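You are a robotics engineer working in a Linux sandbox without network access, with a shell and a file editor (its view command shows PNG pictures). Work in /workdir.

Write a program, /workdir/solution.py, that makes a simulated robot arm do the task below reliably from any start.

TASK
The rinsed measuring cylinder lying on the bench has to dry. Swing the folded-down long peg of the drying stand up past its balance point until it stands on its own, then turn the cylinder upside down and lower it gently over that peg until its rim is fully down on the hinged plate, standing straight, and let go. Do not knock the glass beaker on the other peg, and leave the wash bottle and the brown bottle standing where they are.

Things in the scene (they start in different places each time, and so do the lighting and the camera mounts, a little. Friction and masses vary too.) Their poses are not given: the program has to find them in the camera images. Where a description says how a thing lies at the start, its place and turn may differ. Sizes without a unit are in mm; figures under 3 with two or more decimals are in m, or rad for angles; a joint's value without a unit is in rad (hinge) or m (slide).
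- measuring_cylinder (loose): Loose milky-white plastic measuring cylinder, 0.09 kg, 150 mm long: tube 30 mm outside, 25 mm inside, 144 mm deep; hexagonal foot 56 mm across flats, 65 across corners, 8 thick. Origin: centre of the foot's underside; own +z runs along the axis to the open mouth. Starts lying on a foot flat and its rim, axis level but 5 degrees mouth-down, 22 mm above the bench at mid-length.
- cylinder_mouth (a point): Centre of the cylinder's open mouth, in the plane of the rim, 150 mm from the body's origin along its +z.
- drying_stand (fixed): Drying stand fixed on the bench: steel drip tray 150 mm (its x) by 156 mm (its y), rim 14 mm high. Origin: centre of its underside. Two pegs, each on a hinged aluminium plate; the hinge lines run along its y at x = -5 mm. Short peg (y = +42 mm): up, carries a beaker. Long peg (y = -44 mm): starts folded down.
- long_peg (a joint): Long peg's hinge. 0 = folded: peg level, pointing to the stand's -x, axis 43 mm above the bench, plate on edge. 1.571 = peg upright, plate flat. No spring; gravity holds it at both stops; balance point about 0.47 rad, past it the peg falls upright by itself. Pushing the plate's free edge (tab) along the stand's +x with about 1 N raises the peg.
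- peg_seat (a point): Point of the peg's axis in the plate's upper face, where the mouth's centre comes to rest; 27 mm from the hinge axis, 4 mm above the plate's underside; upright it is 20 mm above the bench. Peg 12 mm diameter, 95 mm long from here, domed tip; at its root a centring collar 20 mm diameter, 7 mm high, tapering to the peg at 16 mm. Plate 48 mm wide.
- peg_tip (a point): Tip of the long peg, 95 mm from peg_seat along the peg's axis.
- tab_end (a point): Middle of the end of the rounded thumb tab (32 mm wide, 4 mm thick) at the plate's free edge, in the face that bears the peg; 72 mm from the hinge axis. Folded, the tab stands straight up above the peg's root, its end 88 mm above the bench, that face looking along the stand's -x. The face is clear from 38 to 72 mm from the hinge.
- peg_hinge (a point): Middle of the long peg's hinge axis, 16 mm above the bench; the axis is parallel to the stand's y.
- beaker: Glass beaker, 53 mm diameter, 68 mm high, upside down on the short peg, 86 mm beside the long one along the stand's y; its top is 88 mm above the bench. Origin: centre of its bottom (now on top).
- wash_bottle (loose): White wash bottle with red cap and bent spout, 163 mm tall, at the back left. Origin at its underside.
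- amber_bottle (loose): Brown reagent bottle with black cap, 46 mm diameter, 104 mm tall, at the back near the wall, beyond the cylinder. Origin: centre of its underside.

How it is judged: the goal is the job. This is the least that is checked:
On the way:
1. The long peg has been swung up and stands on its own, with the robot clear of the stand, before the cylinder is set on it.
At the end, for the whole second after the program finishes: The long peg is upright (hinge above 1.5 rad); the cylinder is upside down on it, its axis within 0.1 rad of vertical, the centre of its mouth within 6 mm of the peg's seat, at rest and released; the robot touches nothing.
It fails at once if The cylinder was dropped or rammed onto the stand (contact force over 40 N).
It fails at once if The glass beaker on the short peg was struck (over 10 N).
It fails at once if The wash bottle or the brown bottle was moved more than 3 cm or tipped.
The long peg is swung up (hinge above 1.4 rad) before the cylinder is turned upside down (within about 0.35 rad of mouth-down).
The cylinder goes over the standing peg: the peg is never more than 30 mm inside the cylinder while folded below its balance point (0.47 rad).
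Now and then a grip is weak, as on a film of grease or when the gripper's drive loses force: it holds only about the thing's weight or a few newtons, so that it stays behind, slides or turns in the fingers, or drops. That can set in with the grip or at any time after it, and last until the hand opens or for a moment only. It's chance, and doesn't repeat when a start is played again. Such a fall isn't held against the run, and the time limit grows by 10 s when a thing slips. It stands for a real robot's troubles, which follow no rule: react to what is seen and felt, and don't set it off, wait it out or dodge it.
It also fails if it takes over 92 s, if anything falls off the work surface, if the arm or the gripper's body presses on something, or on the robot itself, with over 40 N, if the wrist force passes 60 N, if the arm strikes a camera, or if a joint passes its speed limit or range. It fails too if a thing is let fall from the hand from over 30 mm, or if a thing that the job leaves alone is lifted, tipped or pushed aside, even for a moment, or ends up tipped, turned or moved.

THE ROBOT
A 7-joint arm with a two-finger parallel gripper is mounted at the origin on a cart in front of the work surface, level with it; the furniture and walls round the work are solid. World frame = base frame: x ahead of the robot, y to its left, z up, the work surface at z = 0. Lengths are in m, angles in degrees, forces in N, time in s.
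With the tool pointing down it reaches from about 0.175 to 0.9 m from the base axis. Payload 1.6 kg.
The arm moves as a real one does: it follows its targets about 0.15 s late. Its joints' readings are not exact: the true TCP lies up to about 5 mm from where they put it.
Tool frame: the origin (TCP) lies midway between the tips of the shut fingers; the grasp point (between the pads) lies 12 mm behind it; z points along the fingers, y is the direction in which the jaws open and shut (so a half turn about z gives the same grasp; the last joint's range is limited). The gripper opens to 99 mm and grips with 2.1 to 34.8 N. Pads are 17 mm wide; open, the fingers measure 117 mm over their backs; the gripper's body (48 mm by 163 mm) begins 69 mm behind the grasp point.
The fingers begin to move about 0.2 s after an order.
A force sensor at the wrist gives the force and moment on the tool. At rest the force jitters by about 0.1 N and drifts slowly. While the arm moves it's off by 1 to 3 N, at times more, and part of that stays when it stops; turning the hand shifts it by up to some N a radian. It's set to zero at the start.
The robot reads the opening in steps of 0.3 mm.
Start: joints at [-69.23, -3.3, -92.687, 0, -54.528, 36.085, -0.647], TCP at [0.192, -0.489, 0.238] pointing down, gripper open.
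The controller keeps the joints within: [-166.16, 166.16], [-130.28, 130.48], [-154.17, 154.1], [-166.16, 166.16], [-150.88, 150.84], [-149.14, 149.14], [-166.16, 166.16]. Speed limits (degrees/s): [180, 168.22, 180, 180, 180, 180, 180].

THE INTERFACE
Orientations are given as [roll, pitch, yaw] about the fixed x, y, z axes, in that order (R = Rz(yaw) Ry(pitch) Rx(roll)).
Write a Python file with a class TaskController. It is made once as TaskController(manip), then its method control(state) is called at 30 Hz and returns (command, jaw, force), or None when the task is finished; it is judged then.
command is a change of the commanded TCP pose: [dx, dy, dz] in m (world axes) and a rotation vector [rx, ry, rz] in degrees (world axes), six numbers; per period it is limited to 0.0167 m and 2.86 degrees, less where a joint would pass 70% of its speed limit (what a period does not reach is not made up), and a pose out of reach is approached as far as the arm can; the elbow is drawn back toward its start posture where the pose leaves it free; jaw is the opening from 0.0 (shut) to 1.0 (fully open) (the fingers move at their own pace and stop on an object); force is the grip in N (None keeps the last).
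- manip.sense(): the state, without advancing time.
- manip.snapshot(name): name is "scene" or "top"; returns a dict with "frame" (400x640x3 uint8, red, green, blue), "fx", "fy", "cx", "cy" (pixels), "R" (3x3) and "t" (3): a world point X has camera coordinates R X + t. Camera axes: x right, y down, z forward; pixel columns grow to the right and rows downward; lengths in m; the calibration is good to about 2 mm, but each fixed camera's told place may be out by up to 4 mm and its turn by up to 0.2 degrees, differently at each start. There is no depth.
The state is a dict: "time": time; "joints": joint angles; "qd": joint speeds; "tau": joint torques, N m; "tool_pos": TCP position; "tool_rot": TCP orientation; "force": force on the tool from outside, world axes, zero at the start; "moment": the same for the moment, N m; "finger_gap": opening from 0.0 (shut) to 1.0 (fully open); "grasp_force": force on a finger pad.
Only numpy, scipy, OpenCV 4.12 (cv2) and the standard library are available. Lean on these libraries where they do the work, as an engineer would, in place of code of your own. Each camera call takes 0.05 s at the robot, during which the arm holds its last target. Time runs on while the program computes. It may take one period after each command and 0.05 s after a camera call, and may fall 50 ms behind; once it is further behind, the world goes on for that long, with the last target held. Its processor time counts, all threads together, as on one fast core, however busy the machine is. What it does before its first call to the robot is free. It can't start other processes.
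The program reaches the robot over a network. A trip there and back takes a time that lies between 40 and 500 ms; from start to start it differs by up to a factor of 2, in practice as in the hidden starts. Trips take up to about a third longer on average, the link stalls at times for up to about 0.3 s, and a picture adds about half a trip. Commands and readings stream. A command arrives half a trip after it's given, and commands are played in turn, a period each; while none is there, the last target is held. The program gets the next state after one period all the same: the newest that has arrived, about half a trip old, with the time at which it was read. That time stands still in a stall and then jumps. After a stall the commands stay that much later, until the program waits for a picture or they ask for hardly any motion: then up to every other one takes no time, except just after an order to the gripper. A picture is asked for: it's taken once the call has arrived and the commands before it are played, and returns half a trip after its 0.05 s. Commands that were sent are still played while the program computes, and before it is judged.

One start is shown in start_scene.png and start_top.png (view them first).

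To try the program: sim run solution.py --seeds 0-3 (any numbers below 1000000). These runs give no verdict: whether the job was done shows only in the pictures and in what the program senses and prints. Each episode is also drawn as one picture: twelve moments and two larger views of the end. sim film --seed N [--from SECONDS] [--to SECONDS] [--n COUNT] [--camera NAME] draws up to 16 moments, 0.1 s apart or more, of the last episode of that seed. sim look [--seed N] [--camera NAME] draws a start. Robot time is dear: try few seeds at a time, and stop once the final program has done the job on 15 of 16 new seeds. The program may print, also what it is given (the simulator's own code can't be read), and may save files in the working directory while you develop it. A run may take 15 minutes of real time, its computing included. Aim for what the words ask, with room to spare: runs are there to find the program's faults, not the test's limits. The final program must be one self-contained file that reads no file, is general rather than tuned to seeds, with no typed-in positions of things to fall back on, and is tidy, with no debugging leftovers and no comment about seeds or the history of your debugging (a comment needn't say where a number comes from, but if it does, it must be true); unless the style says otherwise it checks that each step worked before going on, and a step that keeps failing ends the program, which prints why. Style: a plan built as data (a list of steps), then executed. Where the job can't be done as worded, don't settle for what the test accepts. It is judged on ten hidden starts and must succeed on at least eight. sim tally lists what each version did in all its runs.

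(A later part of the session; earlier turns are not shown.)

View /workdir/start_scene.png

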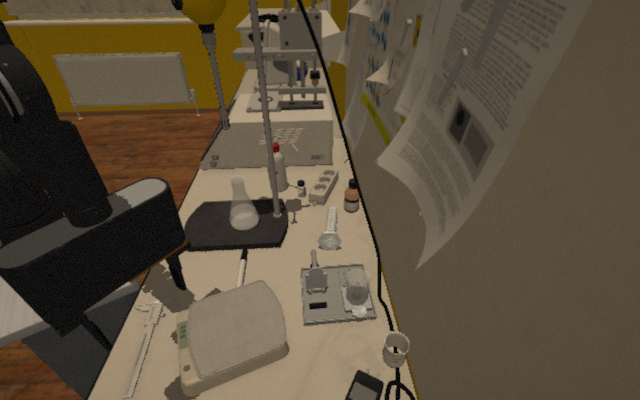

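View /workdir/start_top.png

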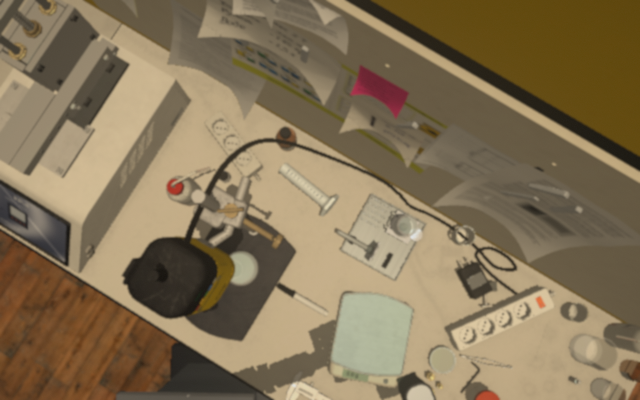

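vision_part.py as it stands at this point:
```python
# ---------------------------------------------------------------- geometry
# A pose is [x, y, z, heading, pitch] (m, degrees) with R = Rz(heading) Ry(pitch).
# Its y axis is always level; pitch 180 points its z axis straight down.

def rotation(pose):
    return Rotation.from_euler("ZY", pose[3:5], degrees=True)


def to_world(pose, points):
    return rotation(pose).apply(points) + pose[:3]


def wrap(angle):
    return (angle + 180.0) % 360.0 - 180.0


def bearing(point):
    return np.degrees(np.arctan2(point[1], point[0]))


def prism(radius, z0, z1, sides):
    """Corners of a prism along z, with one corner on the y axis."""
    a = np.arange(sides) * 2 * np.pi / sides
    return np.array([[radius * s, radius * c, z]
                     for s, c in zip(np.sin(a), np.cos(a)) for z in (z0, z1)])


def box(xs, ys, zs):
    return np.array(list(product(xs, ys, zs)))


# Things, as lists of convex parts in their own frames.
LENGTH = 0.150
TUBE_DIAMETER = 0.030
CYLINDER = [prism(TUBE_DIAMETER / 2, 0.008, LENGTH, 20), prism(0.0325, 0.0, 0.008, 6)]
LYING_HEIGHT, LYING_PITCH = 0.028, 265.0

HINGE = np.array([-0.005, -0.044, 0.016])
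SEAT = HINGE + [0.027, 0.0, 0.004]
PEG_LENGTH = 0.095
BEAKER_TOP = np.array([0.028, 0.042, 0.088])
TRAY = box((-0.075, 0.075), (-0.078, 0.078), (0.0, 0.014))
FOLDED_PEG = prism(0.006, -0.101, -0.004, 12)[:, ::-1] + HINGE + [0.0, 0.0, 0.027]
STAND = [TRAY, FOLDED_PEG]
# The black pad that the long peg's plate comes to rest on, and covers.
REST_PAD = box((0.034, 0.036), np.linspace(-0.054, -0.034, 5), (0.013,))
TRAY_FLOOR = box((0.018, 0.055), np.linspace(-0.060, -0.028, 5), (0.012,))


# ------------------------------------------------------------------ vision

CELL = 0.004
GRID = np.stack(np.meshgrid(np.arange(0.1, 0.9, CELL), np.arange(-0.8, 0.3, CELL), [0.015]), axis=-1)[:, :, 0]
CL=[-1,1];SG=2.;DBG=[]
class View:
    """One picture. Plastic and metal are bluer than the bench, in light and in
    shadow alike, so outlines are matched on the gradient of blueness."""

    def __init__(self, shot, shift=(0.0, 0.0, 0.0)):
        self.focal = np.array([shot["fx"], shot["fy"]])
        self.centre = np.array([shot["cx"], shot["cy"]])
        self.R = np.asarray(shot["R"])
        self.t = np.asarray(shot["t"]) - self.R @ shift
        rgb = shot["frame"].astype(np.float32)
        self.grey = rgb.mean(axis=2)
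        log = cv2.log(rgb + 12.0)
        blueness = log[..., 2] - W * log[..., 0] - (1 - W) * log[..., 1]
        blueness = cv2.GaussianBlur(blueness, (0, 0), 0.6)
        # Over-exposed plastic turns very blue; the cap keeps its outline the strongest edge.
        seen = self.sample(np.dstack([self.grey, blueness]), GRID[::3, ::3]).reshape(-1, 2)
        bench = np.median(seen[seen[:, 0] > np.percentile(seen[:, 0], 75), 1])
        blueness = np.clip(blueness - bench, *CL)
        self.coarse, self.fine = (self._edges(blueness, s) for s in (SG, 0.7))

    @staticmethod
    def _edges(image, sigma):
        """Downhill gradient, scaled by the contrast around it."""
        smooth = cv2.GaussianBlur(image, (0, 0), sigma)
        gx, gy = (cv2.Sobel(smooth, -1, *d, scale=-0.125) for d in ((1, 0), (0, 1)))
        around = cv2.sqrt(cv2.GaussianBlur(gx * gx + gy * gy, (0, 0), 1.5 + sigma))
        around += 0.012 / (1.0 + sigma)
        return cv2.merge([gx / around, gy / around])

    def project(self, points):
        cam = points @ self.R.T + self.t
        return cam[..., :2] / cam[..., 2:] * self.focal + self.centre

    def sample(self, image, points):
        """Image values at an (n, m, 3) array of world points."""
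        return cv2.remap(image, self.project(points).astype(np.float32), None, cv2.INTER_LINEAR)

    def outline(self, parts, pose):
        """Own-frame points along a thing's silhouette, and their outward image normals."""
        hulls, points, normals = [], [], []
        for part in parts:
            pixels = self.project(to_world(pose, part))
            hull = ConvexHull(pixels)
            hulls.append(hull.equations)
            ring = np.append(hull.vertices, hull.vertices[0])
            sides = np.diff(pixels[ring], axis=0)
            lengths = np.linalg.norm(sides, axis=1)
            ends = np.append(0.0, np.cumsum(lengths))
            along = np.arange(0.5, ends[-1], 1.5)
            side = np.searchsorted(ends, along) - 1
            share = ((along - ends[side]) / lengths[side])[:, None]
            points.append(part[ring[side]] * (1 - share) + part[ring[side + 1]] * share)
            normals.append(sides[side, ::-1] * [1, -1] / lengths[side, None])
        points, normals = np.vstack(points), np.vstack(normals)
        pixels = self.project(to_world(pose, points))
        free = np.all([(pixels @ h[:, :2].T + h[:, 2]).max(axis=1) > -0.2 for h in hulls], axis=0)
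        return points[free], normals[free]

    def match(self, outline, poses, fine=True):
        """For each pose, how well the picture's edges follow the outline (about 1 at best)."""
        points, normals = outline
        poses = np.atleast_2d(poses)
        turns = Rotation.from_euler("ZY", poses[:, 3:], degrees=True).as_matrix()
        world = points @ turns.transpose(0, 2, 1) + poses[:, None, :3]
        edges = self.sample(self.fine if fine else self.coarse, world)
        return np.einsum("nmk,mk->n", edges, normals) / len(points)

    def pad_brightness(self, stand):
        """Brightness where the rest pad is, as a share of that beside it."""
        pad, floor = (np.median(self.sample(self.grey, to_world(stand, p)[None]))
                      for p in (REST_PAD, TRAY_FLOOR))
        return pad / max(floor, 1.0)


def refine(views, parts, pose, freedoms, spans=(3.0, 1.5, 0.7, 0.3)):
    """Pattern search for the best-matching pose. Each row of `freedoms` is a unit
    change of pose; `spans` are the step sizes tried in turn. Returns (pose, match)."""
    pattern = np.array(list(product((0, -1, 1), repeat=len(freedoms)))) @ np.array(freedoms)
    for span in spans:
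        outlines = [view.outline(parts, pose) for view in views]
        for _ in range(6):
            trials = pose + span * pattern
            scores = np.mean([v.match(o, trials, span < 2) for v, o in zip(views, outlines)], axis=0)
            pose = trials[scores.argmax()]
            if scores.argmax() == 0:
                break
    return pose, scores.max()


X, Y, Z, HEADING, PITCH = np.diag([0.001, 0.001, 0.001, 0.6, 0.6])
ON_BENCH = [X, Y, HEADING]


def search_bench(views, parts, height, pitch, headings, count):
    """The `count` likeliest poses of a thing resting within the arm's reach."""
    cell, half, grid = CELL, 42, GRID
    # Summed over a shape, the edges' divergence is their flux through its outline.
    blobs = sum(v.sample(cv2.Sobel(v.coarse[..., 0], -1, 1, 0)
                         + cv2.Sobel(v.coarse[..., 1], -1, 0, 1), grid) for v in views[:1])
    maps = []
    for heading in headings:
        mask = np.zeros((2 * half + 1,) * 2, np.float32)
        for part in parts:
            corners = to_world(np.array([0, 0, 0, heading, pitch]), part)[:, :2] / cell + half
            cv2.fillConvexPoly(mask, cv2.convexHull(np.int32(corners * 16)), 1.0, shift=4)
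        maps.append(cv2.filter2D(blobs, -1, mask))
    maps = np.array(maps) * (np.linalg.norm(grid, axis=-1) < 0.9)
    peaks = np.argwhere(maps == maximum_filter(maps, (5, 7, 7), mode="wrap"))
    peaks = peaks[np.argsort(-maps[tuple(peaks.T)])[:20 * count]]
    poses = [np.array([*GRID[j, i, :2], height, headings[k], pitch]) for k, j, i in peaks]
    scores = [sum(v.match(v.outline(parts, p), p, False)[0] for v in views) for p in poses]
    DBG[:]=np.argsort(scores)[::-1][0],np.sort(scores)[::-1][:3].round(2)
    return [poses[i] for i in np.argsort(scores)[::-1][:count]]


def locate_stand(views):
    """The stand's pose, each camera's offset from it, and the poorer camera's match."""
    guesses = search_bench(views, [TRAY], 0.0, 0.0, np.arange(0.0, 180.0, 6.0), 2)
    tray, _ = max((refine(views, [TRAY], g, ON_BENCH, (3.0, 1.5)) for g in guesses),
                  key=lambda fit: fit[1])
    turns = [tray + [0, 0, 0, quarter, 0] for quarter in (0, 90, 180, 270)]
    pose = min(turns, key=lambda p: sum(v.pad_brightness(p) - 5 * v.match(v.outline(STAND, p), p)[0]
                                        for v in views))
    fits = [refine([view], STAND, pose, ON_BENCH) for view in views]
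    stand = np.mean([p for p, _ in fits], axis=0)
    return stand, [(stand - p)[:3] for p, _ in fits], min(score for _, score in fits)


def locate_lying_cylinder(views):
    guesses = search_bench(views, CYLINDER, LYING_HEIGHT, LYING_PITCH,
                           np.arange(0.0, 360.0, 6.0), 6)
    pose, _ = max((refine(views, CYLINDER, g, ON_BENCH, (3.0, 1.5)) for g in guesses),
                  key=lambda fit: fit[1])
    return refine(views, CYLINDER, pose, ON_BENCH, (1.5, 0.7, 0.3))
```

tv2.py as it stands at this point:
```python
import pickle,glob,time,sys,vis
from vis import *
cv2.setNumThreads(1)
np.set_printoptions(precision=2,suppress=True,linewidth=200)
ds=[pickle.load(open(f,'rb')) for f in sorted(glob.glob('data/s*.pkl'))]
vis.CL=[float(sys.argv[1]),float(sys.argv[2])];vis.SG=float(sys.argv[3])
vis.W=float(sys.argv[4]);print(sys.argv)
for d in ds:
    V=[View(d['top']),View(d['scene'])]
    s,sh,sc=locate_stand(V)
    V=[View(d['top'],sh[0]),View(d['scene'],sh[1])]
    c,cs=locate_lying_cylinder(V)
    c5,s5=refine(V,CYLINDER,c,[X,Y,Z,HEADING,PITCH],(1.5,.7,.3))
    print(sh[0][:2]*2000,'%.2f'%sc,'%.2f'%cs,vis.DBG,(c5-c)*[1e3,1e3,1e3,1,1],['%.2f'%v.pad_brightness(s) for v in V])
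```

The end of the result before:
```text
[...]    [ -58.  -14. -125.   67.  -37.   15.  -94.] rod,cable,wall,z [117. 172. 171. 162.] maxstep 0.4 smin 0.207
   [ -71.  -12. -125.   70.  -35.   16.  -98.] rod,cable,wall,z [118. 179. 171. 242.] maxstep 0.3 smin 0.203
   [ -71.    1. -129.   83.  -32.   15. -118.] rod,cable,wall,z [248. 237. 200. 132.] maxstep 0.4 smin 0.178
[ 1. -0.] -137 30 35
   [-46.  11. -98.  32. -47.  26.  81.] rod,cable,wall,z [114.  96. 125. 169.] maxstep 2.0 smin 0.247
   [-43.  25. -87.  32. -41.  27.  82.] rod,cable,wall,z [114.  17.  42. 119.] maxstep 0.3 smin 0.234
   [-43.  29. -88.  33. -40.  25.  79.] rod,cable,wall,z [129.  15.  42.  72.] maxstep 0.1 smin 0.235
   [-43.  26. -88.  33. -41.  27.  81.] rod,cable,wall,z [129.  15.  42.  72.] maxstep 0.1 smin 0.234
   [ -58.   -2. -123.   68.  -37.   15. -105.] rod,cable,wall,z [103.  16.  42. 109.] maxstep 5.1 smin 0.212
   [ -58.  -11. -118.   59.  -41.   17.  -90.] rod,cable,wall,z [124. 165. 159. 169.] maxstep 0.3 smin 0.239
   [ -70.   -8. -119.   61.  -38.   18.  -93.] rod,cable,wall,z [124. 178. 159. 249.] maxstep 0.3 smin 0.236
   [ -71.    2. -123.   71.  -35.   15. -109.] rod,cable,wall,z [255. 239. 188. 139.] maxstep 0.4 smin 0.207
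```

```bash
cd /workdir; cat > solution.py <<'E'
"""Raise the drying stand's long peg and set the measuring cylinder upside down on it.

The stand and the cylinder are found by matching their outlines in both cameras.
The cylinder is gripped with the hand leaning toward its foot, so that the hand
still slopes downward once the mouth points down. Its pose in the hand is then
measured against the stand, which cancels the errors of cameras and joints.
PLAN, at the end of the file, lists the steps; TaskController executes them.
"""
from collections import Counter, namedtuple
from itertools import product

import cv2
import numpy as np
from scipy.ndimage import maximum_filter
from scipy.spatial import ConvexHull
from scipy.spatial.distance import cdist
from scipy.spatial.transform import Rotation, Slerp

cv2.setNumThreads(1)


class StepFailed(Exception):
    """A step did not have its effect."""


class CylinderLost(StepFailed):
    """The cylinder is no longer between the fingers."""


# ---------------------------------------------------------------- geometry
# A pose is [x, y, z, heading, pitch] (m, degrees) with R = Rz(heading) Ry(pitch).
# Its y axis is always level; pitch 180 points its z axis straight down.

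DOWN = 180.0


def rotation(pose):
    return Rotation.from_euler("ZY", pose[3:5], degrees=True)


def to_world(pose, points):
    return rotation(pose).apply(points) + pose[:3]


def shifted(pose, offset):
    return pose + np.r_[offset, 0.0, 0.0]


def at_height(pose, z):
    return np.r_[pose[:2], z, pose[3:]]


def level(heading):
    return np.array([np.cos(np.radians(heading)), np.sin(np.radians(heading)), 0.0])


def bearing(point):
    return np.degrees(np.arctan2(point[1], point[0]))


def wrap(angle):
    return (angle + 180.0) % 360.0 - 180.0


def relative(frame, pose):
    """`pose` as seen from `frame`, which has the same heading."""
    return np.r_[rotation(frame).inv().apply(pose[:3] - frame[:3]), 0.0, pose[4] - frame[4]]


def compose(frame, offset):
    """The inverse of `relative`."""
    return np.r_[to_world(frame, offset[:3]), frame[3], frame[4] + offset[4]]


def prism(radius, z0, z1, sides):
    """Corners of a prism along z, with one corner on the y axis."""
    angles = np.arange(sides) * 2 * np.pi / sides
    return np.array([[radius * np.sin(a), radius * np.cos(a), z] for a in angles for z in (z0, z1)])


def lattice(xs, ys, zs):
    return np.array(list(product(xs, ys, zs)))


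# Things in their own frames; a shape is a list of convex parts.
LENGTH = 0.150
TUBE_DIAMETER = 0.030
CYLINDER = [prism(TUBE_DIAMETER / 2, 0.008, LENGTH, 20), prism(0.0325, 0.0, 0.008, 6)]
MOUTH = np.array([0.0, 0.0, LENGTH])
LYING_HEIGHT, LYING_PITCH = 0.028, 265.0

HINGE = np.array([-0.005, -0.044, 0.016])
SEAT = HINGE + [0.027, 0.0, 0.004]
PEG_LENGTH = 0.095
TRAY = lattice((-0.075, 0.075), (-0.078, 0.078), (0.0, 0.014))
FOLDED_PEG = prism(0.006, -0.097, -0.004, 12)[:, ::-1] + HINGE + [0.0, 0.0, 0.027]
STAND = [TRAY, FOLDED_PEG]
# The black pad on which the long peg's plate lands, and the tray's floor beside it.
REST_PAD = lattice((0.034, 0.036), np.linspace(-0.054, -0.034, 5), (0.013,))
BESIDE_PAD = lattice((0.018, 0.055), np.linspace(-0.060, -0.028, 5), (0.013,))
# Points on the upright peg and on the beaker, for the hand to keep away from.
OBSTACLES = np.vstack([SEAT + lattice((0.0,), (0.0,), np.linspace(0.0, PEG_LENGTH, 8))]
                      + [prism(0.027, z, z + 0.018, 12) + [0.028, 0.042, 0.0] for z in (0.034, 0.070)])

JAW_RANGE = 0.099
GRASP_DEPTH = 0.012
HAND = np.vstack([lattice((-0.024, 0.0, 0.024), np.linspace(-0.082, 0.082, 12), np.linspace(-0.16, -0.081, 6)),
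                  lattice((-0.009, 0.009), (-0.036, 0.036), np.linspace(-0.08, 0.0, 7))])


# ------------------------------------------------------------------ vision

CELL = 0.004
WORKSPACE = np.stack(np.meshgrid(np.arange(0.1, 0.9, CELL), np.arange(-0.8, 0.3, CELL), 0.015), -1)[:, :, 0]
X, Y, Z, HEADING, PITCH = np.diag([0.001, 0.001, 0.001, 0.6, 0.6])
ON_BENCH = [X, Y, HEADING]


class View:
    """One picture. Plastic and metal are bluer than the bench, in light and in
    shadow alike, so outlines are matched on the gradient of blueness."""

    def __init__(self, shot, shift):
        self.focal = np.array([shot["fx"], shot["fy"]])
        self.centre = np.array([shot["cx"], shot["cy"]])
        self.R = np.asarray(shot["R"])
        self.t = np.asarray(shot["t"]) - self.R @ shift
        rgb = shot["frame"].astype(np.float32)
        self.grey = cv2.transform(rgb, np.full((1, 3), 1 / 3))
        blueness = cv2.transform(cv2.log(rgb + 12.0), np.array([[-0.1, -0.9, 1.0]]))
        blueness = cv2.GaussianBlur(blueness, (0, 0), 0.6)
        grey, blue = (self.sample(image, WORKSPACE[::3, ::3]) for image in (self.grey, blueness))
        bench = np.median(blue[grey >= np.percentile(grey, 75)])
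        # Over-exposed plastic turns very blue; the cap keeps its outline the strongest edge.
        blueness = np.clip(blueness - bench, -0.05, 0.06)
        self.coarse, self.fine = (self._edges(blueness, sigma) for sigma in (1.5, 0.7))

    @staticmethod
    def _edges(image, sigma):
        """Downhill gradient, scaled by the contrast around it."""
        smooth = cv2.GaussianBlur(image, (0, 0), sigma)
        gx, gy = (cv2.Sobel(smooth, -1, *order, scale=-0.125) for order in ((1, 0), (0, 1)))
        around = cv2.sqrt(cv2.GaussianBlur(gx * gx + gy * gy, (0, 0), 1.5 + sigma))
        around += 0.012 / (1.0 + sigma)
        return cv2.merge([gx / around, gy / around])

    def project(self, points):
        cam = points @ self.R.T + self.t
        return cam[..., :2] / cam[..., 2:] * self.focal + self.centre

    def sample(self, image, points):
        """Image values at an (n, m, 3) array of world points."""
        return cv2.remap(image, self.project(points).astype(np.float32), None, cv2.INTER_LINEAR)

    def outline(self, shape, pose):
        """Own-frame points along a shape's silhouette, and their outward image normals."""
        hulls, points, normals = [], [], []
        for part in shape:
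            pixels = self.project(to_world(pose, part))
            hull = ConvexHull(pixels)
            hulls.append(hull.equations)
            ring = np.append(hull.vertices, hull.vertices[0])
            sides = np.diff(pixels[ring], axis=0)
            lengths = np.linalg.norm(sides, axis=1)
            ends = np.append(0.0, np.cumsum(lengths))
            along = np.arange(0.5, ends[-1], 1.5)
            side = np.searchsorted(ends, along) - 1
            share = ((along - ends[side]) / lengths[side])[:, None]
            points.append(part[ring[side]] * (1 - share) + part[ring[side + 1]] * share)
            normals.append(sides[side, ::-1] * [1, -1] / lengths[side, None])
        points, normals = np.vstack(points), np.vstack(normals)
        pixels = self.project(to_world(pose, points))
        free = np.all([(pixels @ h[:, :2].T + h[:, 2]).max(axis=1) > -0.2 for h in hulls], axis=0)
        return points[free], normals[free]

    def match(self, outline, poses, fine=False):
        """For each pose, how well the picture's edges follow the outline (about 1 at best)."""
        points, normals = outline
        turns = Rotation.from_euler("ZY", poses[:, 3:], degrees=True).as_matrix()
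        world = points @ turns.transpose(0, 2, 1) + poses[:, None, :3]
        edges = self.sample(self.fine if fine else self.coarse, world)
        return np.einsum("nmk,mk->n", edges, normals) / len(points)

    def pad_brightness(self, stand):
        """Brightness where the rest pad is, as a share of that beside it."""
        pad, beside = (np.median(self.sample(self.grey, to_world(stand, points)[None]))
                       for points in (REST_PAD, BESIDE_PAD))
        return pad / max(beside, 1.0)


Fit = namedtuple("Fit", "match pose")


def best(fits):
    return max(fits, key=lambda fit: fit.match)


def best_of(views, shape, poses):
    """The best of some poses that are close enough to share a silhouette."""
    middle = poses[len(poses) // 2]
    scores = np.mean([view.match(view.outline(shape, middle), poses) for view in views], axis=0)
    return Fit(scores.max(), poses[scores.argmax()])


def refine(views, shape, pose, freedoms, spans=(3.0, 1.5, 0.7, 0.3)):
    """Pattern search for the best-matching pose. Each of `freedoms` is a unit
    change of pose; `spans` are the step sizes tried in turn."""
    pattern = np.array(list(product((0, -1, 1), repeat=len(freedoms)))) @ np.array(freedoms)
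    for span in spans:
        outlines = [view.outline(shape, pose) for view in views]
        for _ in range(6):
            trials = pose + span * pattern
            scores = np.mean([v.match(o, trials, span < 2) for v, o in zip(views, outlines)], axis=0)
            pose = trials[scores.argmax()]
            if scores.argmax() == 0:
                break
    return Fit(scores.max(), pose)


def search_bench(views, shape, height, pitch, headings, count):
    """The `count` likeliest poses of a shape resting in the workspace."""
    top, half = views[0], 42
    # Summed over a shape, the edges' divergence is their flux through its outline.
    divergence = cv2.Sobel(top.coarse[..., 0], -1, 1, 0) + cv2.Sobel(top.coarse[..., 1], -1, 0, 1)
    plan_view = top.sample(divergence, WORKSPACE)
    flux = []
    for heading in headings:
        mask = np.zeros((2 * half + 1,) * 2, np.float32)
        for part in shape:
            corners = to_world(np.array([0, 0, 0, heading, pitch]), part)[:, :2] / CELL + half
            cv2.fillConvexPoly(mask, cv2.convexHull(np.int32(corners * 16)), 1.0, shift=4)
        flux.append(cv2.filter2D(plan_view, -1, mask))
    flux = np.array(flux)
    peaks = np.argwhere(flux == maximum_filter(flux, (5, 7, 7), mode="wrap"))
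    peaks = peaks[np.argsort(-flux[tuple(peaks.T)])[:15 * count]]
    fits = [best_of(views, shape, np.array([[*WORKSPACE[j, i, :2], height, headings[k], pitch]]))
            for k, j, i in peaks]
    return [fit.pose for fit in sorted(fits, key=lambda fit: -fit.match)[:count]]


def locate_stand(views):
    """The stand, with its peg folded, as each camera by itself places it."""
    guesses = search_bench(views, [TRAY], 0.0, 0.0, np.arange(0.0, 180.0, 6.0), 2)
    tray = best(refine(views, [TRAY], guess, ON_BENCH, (3.0, 1.5)) for guess in guesses).pose
    turns = [tray + [0, 0, 0, quarter, 0] for quarter in (0, 90, 180, 270)]
    pose = min(turns, key=lambda p: sum(view.pad_brightness(p) for view in views)
               - 10 * best_of(views, STAND, p[None]).match)
    return [refine([view], STAND, pose, ON_BENCH) for view in views]


def locate_lying_cylinder(views):
    """The cylinder lying flat on the bench or, if that fits clearly better, propped on something."""
    guesses = search_bench(views, CYLINDER, LYING_HEIGHT, LYING_PITCH, np.arange(0.0, 360.0, 6.0), 6)
    rough = best(refine(views, CYLINDER, guess, ON_BENCH, (3.0, 1.5)) for guess in guesses)
    flat = refine(views, CYLINDER, rough.pose, ON_BENCH)
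    propped = refine(views, CYLINDER, flat.pose, ON_BENCH + [Z, PITCH], (3.0, 1.5, 0.7))
    return propped if propped.match > flat.match + 0.1 else flat


def locate_held_cylinder(views, expected, tool, sideways):
    """The cylinder between the pads, where it may have turned and slid. Its place
    across the jaws is measured too if `sideways`, which needs bare bench below."""
    grasp = to_world(tool, [0.0, 0.0, -GRASP_DEPTH])
    across = level(expected[3] + 90.0)
    pivot = grasp + across * ((expected[:3] - grasp) @ across)
    slides = lattice(np.arange(-0.016, 0.017, 0.004), (0.0,), np.arange(-0.120, 0.0, 0.004))
    fits = []
    for pitch in np.arange(DOWN - 92.0, DOWN + 93.0, 4.0):
        frame = np.r_[pivot, expected[3], pitch]
        poses = np.c_[to_world(frame, slides), np.tile(frame[3:], (len(slides), 1))]
        fits.append(best_of(views, CYLINDER, poses))
    freedoms = [np.r_[0.001 * level(expected[3]), 0, 0], Z, PITCH]
    if sideways:
        freedoms.append(np.r_[0.001 * across, 0, 0])
    return best(refine(views, CYLINDER, guess, freedoms) for guess in (expected, best(fits).pose))


# --------------------------------------------------------------------- arm

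RATE = 30.0
MAX_LAG = 1.4           # s from a command to its effect being read, at worst
COLLISION_FORCE = 15.0


class Arm:
    """Motions as generators that yield one command per period."""

    def __init__(self, state):
        self.state = state
        self.pose = np.r_[state["tool_pos"], wrap(state["tool_rot"][2] - 180.0), DOWN]
        self.position, self.turn = self._measured()
        self.opening, self.grip = JAW_RANGE, 10.0
        self.carrying = False

    def _measured(self):
        return (np.array(self.state["tool_pos"]),
                Rotation.from_euler("xyz", self.state["tool_rot"], degrees=True))

    @property
    def gap(self):
        return self.state["finger_gap"] * JAW_RANGE

    @property
    def force(self):
        return np.array(self.state["force"])

    def holds_tube(self):
        return self.opening == 0.0 and abs(self.gap - TUBE_DIAMETER) < 0.006

    def command(self, position, turn):
        change = np.r_[position - self.position, (turn * self.turn.inv()).as_rotvec(degrees=True)]
        self.position, self.turn = position, turn
        yield change
        if self.carrying and self.gap < TUBE_DIAMETER - 0.008:
            self.carrying = False
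            raise CylinderLost("the cylinder slipped out of the fingers")

    def wait(self, seconds, until=lambda: False):
        """Hold still; returns whether `until` came true."""
        for _ in range(round(seconds * RATE)):
            yield from self.command(self.position, self.turn)
            if until():
                return True
        return False

    def move(self, goal, speed=0.18, turn_speed=55.0):
        """Ease along a straight line to `goal`, at the given mean speeds."""
        start, felt = self.pose, self.force
        if abs(goal[3] - start[3]) > 150.0:     # the short way round would unwind the wrist
            yield from self.move((start + goal) / 2, speed, turn_speed)
            start = self.pose
        position, turns = self.position, Rotation.concatenate([self.turn, rotation(goal)])
        seconds = max(np.linalg.norm(goal[:3] - position) / speed, 0.35,
                      np.degrees((turns[1] * turns[0].inv()).magnitude()) / turn_speed)
        slerp = Slerp([0, 1], turns)
        for share in (1 - np.cos(np.linspace(0, np.pi, int(seconds * RATE) + 2)[1:])) / 2:
            self.pose = start + share * (goal - start)
            yield from self.command(position + share * (goal[:3] - position), slerp(share))
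            if np.linalg.norm(self.force - felt) > COLLISION_FORCE:
                self.position_back_to_measured = None
                raise StepFailed("the hand ran into something")

    def _arrived(self):
        position, turn = self._measured()
        return (np.linalg.norm(position - self.position) < 0.001
                and (turn * self.turn.inv()).magnitude() < 0.007)

    def settle(self):
        """Wait until the hand is at its goal, making up any motion the controller cut."""
        for _ in range(3):
            if (yield from self.wait(MAX_LAG, self._arrived)):
                return
            self.position, self.turn = self._measured()
            yield from self.move(self.pose, 0.08, 25.0)
        raise StepFailed("the arm cannot reach its goal")

    def go(self, goal, **speeds):
        yield from self.move(goal, **speeds)
        yield from self.settle()

    def open(self, width):
        self.opening, self.carrying = width, False
        if not (yield from self.wait(MAX_LAG + 1.0, lambda: self.gap > width - 0.002)):
            raise StepFailed("the fingers do not open")


# --------------------------------------------------------------------- job

TRAVEL_HEIGHT = 0.17
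PUSH_HEIGHT = 0.072
GRIP_FROM_FOOT = 0.048      # near the centre of mass
GRIP_OPENING = 0.056
CARRY_GRIP = 20.0
SEATING_GRIP = 10.0         # the tube slides in the pads before it can be rammed
SWING = 30.0                # hand's heading off the arm's plane, clear of the wrist singularity
HAND_PITCHES = (92.0, 155.0)
HOVER = 0.015               # of the mouth above the peg's tip
CONTACT_FORCE = 4.0
GOOD_MATCH = 0.6
HELD_MATCH = 0.35


class Job:
    """The steps' actions, and what is known about the scene so far."""

    def __init__(self, manip):
        self.manip = manip
        self.arm = Arm(manip.sense())
        self.home = self.arm.pose
        self.shifts = np.zeros((2, 3))  # make both cameras agree on the stand
        self.views = None
        self.stand = self.seat = None
        self.lying = None               # the cylinder's pose when it was picked up
        self.hold = None                # the hand's pose relative to the cylinder
        self.done = False

    def look(self):
        self.views = [View(self.manip.snapshot(name), shift)
                      for name, shift in zip(("top", "scene"), self.shifts)]
        return self.views

    def mouth_down(self, mouth):
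        """The cylinder's pose upside down with its mouth at a given point."""
        return np.r_[mouth + MOUTH, bearing(mouth) + SWING, DOWN]

    def over_peg(self, height):
        return self.mouth_down(self.seat + [0.0, 0.0, height])

    def beside_stand(self):
        """Mouth down, low over the bare bench that the folded peg pointed to."""
        return self.mouth_down(to_world(self.stand, [-0.135, -0.02, 0.06]))

    def hand_for(self, cylinder):
        return compose(cylinder, self.hold)

    def measure_hold(self, sideways=False):
        """Look at the held cylinder, update the hold and return the cylinder's pose."""
        hand = self.arm.pose
        pitch = hand[4] - self.hold[4]
        expected = np.r_[hand[:3] - rotation([0, 0, 0, hand[3], pitch]).apply(self.hold[:3]), hand[3], pitch]
        fit = locate_held_cylinder(self.look(), expected, hand, sideways)
        if fit.match < HELD_MATCH:
            raise StepFailed(f"the held cylinder cannot be made out (match {fit.match:.2f})")
        self.hold = relative(fit.pose, hand)
        return fit.pose

    def mouth_error(self, cylinder, height):
        return to_world(cylinder, MOUTH) - self.seat - [0.0, 0.0, height]

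    # The peg

    def find_stand(self):
        yield from self.arm.wait(0.1)
        fits = locate_stand(self.look())
        if min(fit.match for fit in fits) < GOOD_MATCH:
            raise StepFailed("the drying stand is not seen by both cameras")
        self.stand = np.mean([fit.pose for fit in fits], axis=0)
        self.shifts = np.array([(self.stand - fit.pose)[:3] for fit in fits])
        self.seat = to_world(self.stand, SEAT)

    def push_tab(self):
        """Sweep the shut fingertips along the stand's x, between the peg and the tab's end."""
        def fingertips(x, z):
            return np.r_[to_world(self.stand, [x, HINGE[1], z]), wrap(self.stand[3] + 90.0), DOWN]

        self.arm.opening = 0.0
        yield from self.arm.go(fingertips(-0.036, TRAVEL_HEIGHT - 0.03))
        yield from self.arm.move(fingertips(-0.036, PUSH_HEIGHT), speed=0.1)
        yield from self.arm.move(fingertips(0.052, PUSH_HEIGHT), speed=0.045)

    def stand_back(self):
        """Empty the hand and take it out of the cameras' way."""
        arm = self.arm
        if arm.holds_tube():
            yield from self.put_down()
        if arm.gap > 0.01:
            yield from arm.open(GRIP_OPENING)
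        arm.opening, arm.carrying = GRIP_OPENING if arm.gap > 0.01 else 0.0, False
        # A sloping hand may be under the cylinder's foot, and must leave level.
        away = -level(arm.pose[3]) if arm.pose[4] < HAND_PITCHES[1] else -rotation(arm.pose).apply([0, 0, 1])
        yield from arm.move(shifted(arm.pose, 0.07 * away), speed=0.1)
        lookout = self.home[:3] + 0.4 * (self.seat - self.home[:3])
        lookout = np.r_[lookout[:2], TRAVEL_HEIGHT + 0.03, bearing(lookout), DOWN]
        yield from arm.go(lookout)

    def check_peg(self):
        """The plate hides its black pad only when it lies flat."""
        yield from self.arm.wait(0.1)
        if max(view.pad_brightness(self.stand) for view in self.look()) < 0.6:
            raise StepFailed("the long peg is not standing")

    # Picking up

    def is_on_peg(self):
        seated = self.over_peg(0.0)
        spun = best(best_of(self.views, CYLINDER, seated[None] + [0, 0, 0, spin, 0]) for spin in range(0, 60, 10))
        fit = refine(self.views, CYLINDER, spun.pose, [X, Y, Z])
        return fit.match > HELD_MATCH + 0.1 and np.linalg.norm(self.mouth_error(fit.pose, 0.0)) < 0.012

    def find_cylinder(self):
        yield from self.arm.wait(0.1)
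        if self.lying is not None and self.is_on_peg():
            self.done = True
            return
        fit = locate_lying_cylinder(self.views)
        if fit.match < GOOD_MATCH:
            yield from self.arm.go(self.home)
            fit = locate_lying_cylinder(self.look())
        if fit.match < GOOD_MATCH - 0.1:
            raise StepFailed(f"the cylinder is not seen lying on the bench (match {fit.match:.2f})")
        self.lying = fit.pose

    def choose_hold(self):
        """Lean the hand as far toward the foot as there is room for."""
        ahead = bearing(self.lying)
        off_plane = wrap(self.lying[3] - ahead)
        self.lying[3] = ahead + np.clip(off_plane, -162.0, 162.0)
        # There is room to lean toward the base and to its right, little elsewhere.
        leans = (30.0, 20.0, 10.0, 0.0) if not -50.0 < off_plane < 150.0 else (10.0, 0.0)
        for lean in leans:
            pitch = DOWN + lean - LYING_PITCH
            fingers = rotation([0, 0, 0, 0, pitch]).apply([0.0, 0.0, GRASP_DEPTH])
            self.hold = np.r_[fingers + [0.0, 0.0, GRIP_FROM_FOOT], 0.0, pitch]
            hand = to_world(self.hand_for(self.lying), HAND)
            if cdist(hand, to_world(self.stand, OBSTACLES)).min() > 0.016:
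                return
        raise StepFailed("the cylinder lies too close to the peg or the beaker to be gripped")

    def reach_cylinder(self):
        self.choose_hold()
        arm, grasp = self.arm, self.hand_for(self.lying)
        above = shifted(grasp, rotation(grasp).apply([0.0, 0.0, -0.05]))
        arm.opening = GRIP_OPENING
        yield from arm.move(at_height(shifted(above, -0.05 * level(bearing(above))), TRAVEL_HEIGHT - 0.02))
        yield from arm.go(above, speed=0.12)
        yield from arm.go(grasp, speed=0.05)

    def grip_is_firm(self):
        return self.arm.holds_tube() and self.arm.state["grasp_force"] > 0.6 * CARRY_GRIP

    def grip_cylinder(self):
        arm = self.arm
        arm.opening, arm.grip = 0.0, CARRY_GRIP
        yield from arm.wait(MAX_LAG + 0.6, self.grip_is_firm)
        yield from arm.wait(0.2)
        if not self.grip_is_firm():
            felt = f"gap {1000 * arm.gap:.0f} mm, {arm.state['grasp_force']:.1f} N"
            yield from arm.open(GRIP_OPENING)
            raise StepFailed(f"no firm grip on the tube ({felt})")
        arm.carrying = True

    def lift_cylinder(self):
        yield from self.arm.go(shifted(self.arm.pose, [0.0, 0.0, 0.025]), speed=0.05)
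        if not self.grip_is_firm():
            raise StepFailed("the grip went weak on lifting")

    def put_down(self):
        """Lay the cylinder back where it was picked up."""
        arm, hand = self.arm, self.hand_for(self.lying)
        cylinder = self.lying + [0, 0, 0, 0, np.clip(hand[4], DOWN - 15.0, DOWN + 35.0) - hand[4]]
        hand = np.r_[hand[:3], self.hand_for(cylinder)[3:]]
        cylinder = shifted(cylinder, hand[:3] - self.hand_for(cylinder)[:3])
        lowest = min(to_world(cylinder, np.vstack(CYLINDER))[:, 2].min(), hand[2] - 0.012)
        hand[2] += 0.003 - lowest
        arm.carrying = False
        if arm.pose[2] > hand[2] + 0.05:
            yield from arm.move(at_height(self.hand_for(self.beside_stand()), arm.pose[2]))
            yield from arm.move(shifted(hand, [0.0, 0.0, 0.06]), turn_speed=40.0)
        yield from arm.go(hand, speed=0.05)

    # Setting it on the peg

    def turn_over(self):
        clear = shifted(self.arm.pose, [0.0, 0.0, 0.04] - 0.025 * level(bearing(self.arm.pose)))
        yield from self.arm.move(clear, speed=0.1)
        yield from self.arm.go(self.hand_for(self.beside_stand()), turn_speed=40.0)
        self.measure_hold(sideways=True)

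    def align(self):
        """Bring the mouth over the peg's tip, and correct until the cameras agree."""
        arm, height = self.arm, PEG_LENGTH + HOVER
        for _ in range(5):
            goal = self.hand_for(self.over_peg(height))
            if not HAND_PITCHES[0] <= goal[4] <= HAND_PITCHES[1]:
                raise StepFailed("the cylinder has turned too far in the fingers")
            if np.linalg.norm(goal[:2] - arm.pose[:2]) > 0.02:
                high = goal[2] + 0.025
                yield from arm.move(np.r_[arm.pose[:2], high, arm.pose[3], goal[4]], speed=0.12)
                yield from arm.move(at_height(goal, high), speed=0.12)
            yield from arm.go(goal, speed=0.06, turn_speed=25.0)
            cylinder = self.measure_hold()
            error = self.mouth_error(cylinder, height)
            if np.linalg.norm(error[:2]) < 0.003 and abs(error[2]) < 0.006 and abs(cylinder[4] - DOWN) < 2.0:
                return
        raise StepFailed("the cylinder does not stay in line with the peg")

    def lower(self):
        """Lower until the rim is felt on the plate, and see that it is there."""
        arm = self.arm
        arm.grip = SEATING_GRIP
        hover = self.hand_for(self.over_peg(PEG_LENGTH + HOVER))
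        yield from arm.go(hover, speed=0.03, turn_speed=10.0)
        yield from arm.wait(0.2)
        free, height = arm.force, PEG_LENGTH + HOVER
        while height > -0.005 and arm.force[2] - free[2] < CONTACT_FORCE:
            speed = 0.02 if height > PEG_LENGTH - 0.02 else 0.04 if height > 0.025 else 0.01
            height -= speed / RATE
            arm.pose = shifted(arm.pose, [0.0, 0.0, -speed / RATE])
            yield from arm.command(arm.pose[:3], arm.turn)
        yield from arm.wait(0.4)
        cylinder = self.measure_hold()
        error = self.mouth_error(cylinder, 0.0)
        if np.linalg.norm(error) > 0.008 or abs(cylinder[4] - DOWN) > 5.0:
            arm.grip = CARRY_GRIP
            yield from arm.go(at_height(arm.pose, self.hand_for(self.over_peg(PEG_LENGTH + HOVER))[2]), speed=0.07)
            raise StepFailed(f"the rim stopped {1000 * np.linalg.norm(error):.0f} mm from its seat")

    def let_go(self):
        yield from self.arm.open(GRIP_OPENING)
        yield from self.arm.go(shifted(self.arm.pose, -0.09 * level(self.arm.pose[3])), speed=0.08)

    def check_result(self):
        yield from self.arm.wait(0.1)
        self.look()
        if not self.is_on_peg():
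            raise StepFailed("the cylinder is not standing on the peg")
        self.done = True


# -------------------------------------------------------------------- plan

# When a step fails the plan resumes at `retry`; a lost cylinder is always sought afresh.
Step = namedtuple("Step", "name action retry")
START_OVER = "stand back"
MAX_FAILURES = 3

PLAN = [
    Step("find the stand", Job.find_stand, "find the stand"),
    Step("push the tab", Job.push_tab, START_OVER),
    Step("stand back", Job.stand_back, START_OVER),
    Step("check the peg", Job.check_peg, "push the tab"),
    Step("find the cylinder", Job.find_cylinder, "find the cylinder"),
    Step("reach the cylinder", Job.reach_cylinder, START_OVER),
    Step("grip it", Job.grip_cylinder, START_OVER),
    Step("lift it", Job.lift_cylinder, START_OVER),
    Step("turn it over", Job.turn_over, START_OVER),
    Step("line it up with the peg", Job.align, START_OVER),
    Step("lower it", Job.lower, "line it up with the peg"),
    Step("let go", Job.let_go, START_OVER),
    Step("check the result", Job.check_result, START_OVER),
]


def execute(plan, job):
    names, failures, index = [step.name for step in plan], Counter(), 0
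    while not job.done:
        step = plan[index]
        try:
            yield from step.action(job)
            index += 1
        except StepFailed as failure:
            failures[step.name] += 1
            print(f"{job.arm.state['time']:.1f} s: '{step.name}' failed: {failure}")
            if failures[step.name] >= MAX_FAILURES:
                print(f"Giving up: '{step.name}' keeps failing.")
                return
            index = names.index(START_OVER if isinstance(failure, CylinderLost) else step.retry)
    print("The cylinder stands on the peg.")


class TaskController:
    def __init__(self, manip):
        self.job = Job(manip)
        self.commands = execute(PLAN, self.job)

    def control(self, state):
        arm = self.job.arm
        arm.state = state
        command = next(self.commands, None)
        return None if command is None else (command, arm.opening / JAW_RANGE, arm.grip)
E
sed -i '/position_back_to_measured/d' solution.py
cat > devtail.py <<'E'

# ---- development recorder
import pickle as _pk, os as _os
np.set_printoptions(precision=4,suppress=True,linewidth=200)
_L={'log':[],'shots':[],'fits':[],'steps':[]}
class _M:
    def __init__(s,m): s.m=m
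    def sense(s): return s.m.sense()
    def snapshot(s,n):
        r=s.m.snapshot(n); _L['shots'].append((n,r)); return r
def _wrap(st):
    def f(job):
        _L['steps'].append((job.arm.state['time'],st.name)); _L['job']=job
        yield from st.action(job)
    return st._replace(action=f)
PLAN=[_wrap(s) for s in PLAN]
def _spy(name):
    g=globals()[name]
    def f(views,*a):
        r=g(views,*a); j=_L['job']; _L['fits'].append((len(_L['shots']),name,tuple(r),j.shifts,a))
        if a: print('%.1f held m=%.2f'%(j.arm.state['time'],r.match),((r.pose-a[0])*[1e3,1e3,1e3,1,1]).round(1),'mouth',(1e3*j.mouth_error(r.pose,0)).round(1),'pitch %.1f'%r.pose[4],'F',j.arm.force.round(1))
        else: print('%.1f lying m=%.2f'%(j.arm.state['time'],r.match),r.pose,'pad',[round(float(v.pad_brightness(j.stand)),2) for v in views])
        return r
    globals()[name]=f
_spy('locate_held_cylinder');_spy('locate_lying_cylinder')
_TC=TaskController
class TaskController(_TC):
    def __init__(s,m): _TC.__init__(s,_M(m)); s.n=0
    def control(s,st):
        r=_TC.control(s,st); a=s.job.arm; s.n+=1
        _L['log'].append(np.r_[st['time'],st['tool_pos'],a.position,st['force'],st['finger_gap']*99,st['grasp_force'],st['joints'],st['moment']])
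        if r is None or (st['time']>85 and s.n%60==0):
            j=s.job; d={k:v for k,v in _L.items() if k!='job'}; d.update(stand=j.stand,shifts=j.shifts)
            fn='data/r_%d_%d.pkl'%(j.stand[0]*1e4,-j.stand[1]*1e4); _pk.dump(d,open(fn,'wb'))
            if r is None: print(fn,' '.join('%s@%.0f'%(n.split()[0],t) for t,n in _L['steps']))
        return r
E
cat solution.py devtail.py > dev.py; sim run dev.py --seeds 0-1
```

```text
seed 0: stopped at 56.10 s: the arm or the gripper's body pressed on something with over 40 N (arm forearm on stand_homogeniser_carriage_c10) (56.1 s, 1.51 s of it while the program computed)
  peaks (forces smoothed over 0.04 s; joint_speed as a share of its limit): {'wrist_N': 17.27, 'joint_speed': 0.7}
  printed:
    8.0 lying m=0.92 [  0.5828  -0.3512   0.028  233.52   265.    ] pad [0.81, 0.8]
    18.1 held m=0.75 [-2.   4.2 -0.8  0.  -0.3] mouth [ 57.9 151.6  39.2] pitch 179.7 F [-3.6 -2.4 -4.6]
    21.6 held m=0.52 [-0.7  0.2 -1.2  0.   0.2] mouth [ -1.3   0.4 108.8] pitch 180.2 F [-2.3 -1.6 -5.2]
    29.2 held m=0.32 [ 3.2 -1.   5.8  0.  10.7] mouth [-23.4   7.1   3.1] pitch 190.7 F [-4.6 -1.7  7.9]
    29.2 s: 'lower it' failed: the held cylinder cannot be made out (match 0.32)
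    32.1 held m=0.55 [ 1.1 -0.3  0.7  0.   1.1] mouth [ -1.7   0.5 110.7] pitch 181.1 F [-2.4 -1.7 -4.4]
    39.8 held m=0.32 [ 3.3 -1.   6.9  0.  11.1] mouth [-24.4   7.4   4.3] pitch 191.1 F [-4.6 -0.8 10.1]
    39.8 s: 'lower it' failed: the held cylinder cannot be made out (match 0.32)
    40.9 s: 'line it up with the peg' failed: the hand ran into something
    41.7 s: 'stand back' failed: the hand ran into something
    46.5 s: 'check the peg' failed: the long peg is not standing
    53.9 lying m=0.72 [  0.4723  -0.2517   0.0273  90.66   278.5   ] pad [0.82, 0.81]
seed 1: stopped at 46.86 s: the arm or the gripper's body pressed on something with over 40 N (arm forearm on stand_homogeniser_carriage_c1) (46.86 s, 1.05 s of it while the program computed)
  peaks (forces smoothed over 0.04 s; joint_speed as a share of its limit): {'wrist_N': 14.97, 'joint_speed': 0.52}
  printed:
    8.5 lying m=0.93 [  0.5742  -0.3087   0.028  234.     265.    ] pad [0.97, 1.1]
    19.1 held m=0.74 [-3.8  5.9 -2.   0.  -0.9] mouth [ 70.9 147.3  38. ] pitch 179.1 F [-2.7  3.7  0.5]
    22.8 held m=0.44 [-1.2  0.3 -1.1  0.   0.2] mouth [ -1.6   0.4 108.9] pitch 180.2 F [-2.1  4.3  0.7]
    30.5 held m=0.30 [-8.2  1.9 -5.4  0.   6.3] mouth [-24.4   5.7  -8.8] pitch 186.3 F [-3.8  6.6 16.1]
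    30.5 s: 'lower it' failed: the held cylinder cannot be made out (match 0.30)
    31.9 s: 'line it up with the peg' failed: the hand ran into something
    33.6 s: 'stand back' failed: the hand ran into something
    37.0 s: 'check the peg' failed: the long peg is not standing
    45.1 lying m=0.89 [  0.617   -0.1945   0.028   38.52   265.    ] pad [0.97, 1.09]
seed 0 drawn, picture: /workdir/pics/film_15_0.png
seed 1 drawn, picture: /workdir/pics/film_15_1.png
2 run
```

View /workdir/pics/film_15_0.png

```bash
cd /workdir; ls data; sim film --seed 0 --from 17 --to 30 --n 6; sim film --seed 1 --from 21 --to 30.5 --n 4
```

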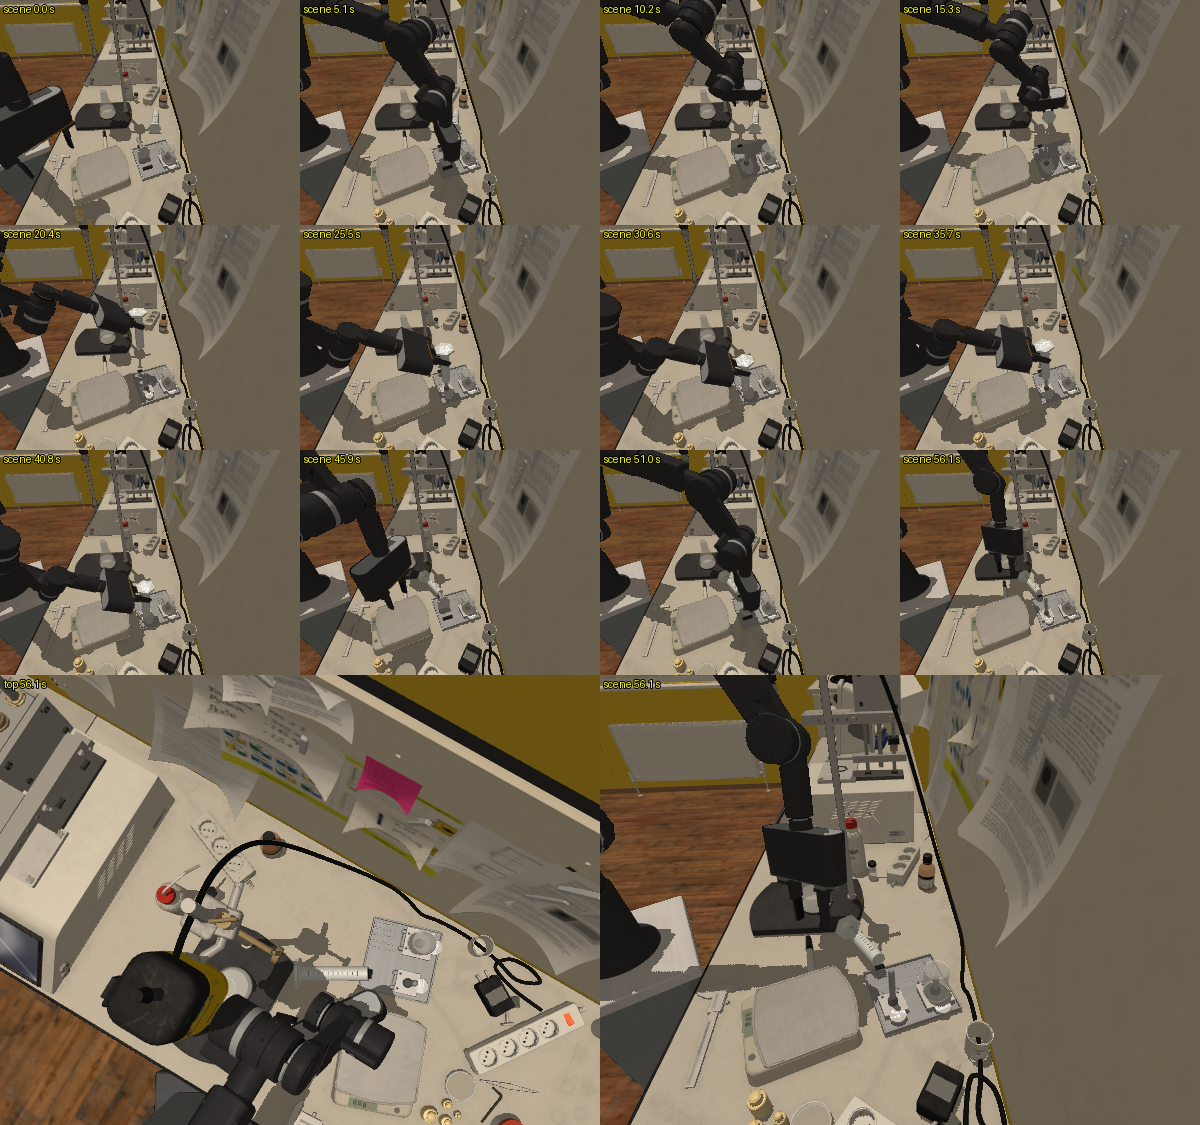

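```text
kin.pkl
s000.pkl
s001.pkl
s002.pkl
s003.pkl
s004.pkl
s005.pkl
s006.pkl
s007.pkl
s008.pkl
s009.pkl
s010.pkl
s011.pkl
picture: /workdir/pics/part_0_0.png
picture: /workdir/pics/part_1_1.png
```

View /workdir/pics/part_0_0.png

View /workdir/pics/film_15_1.png

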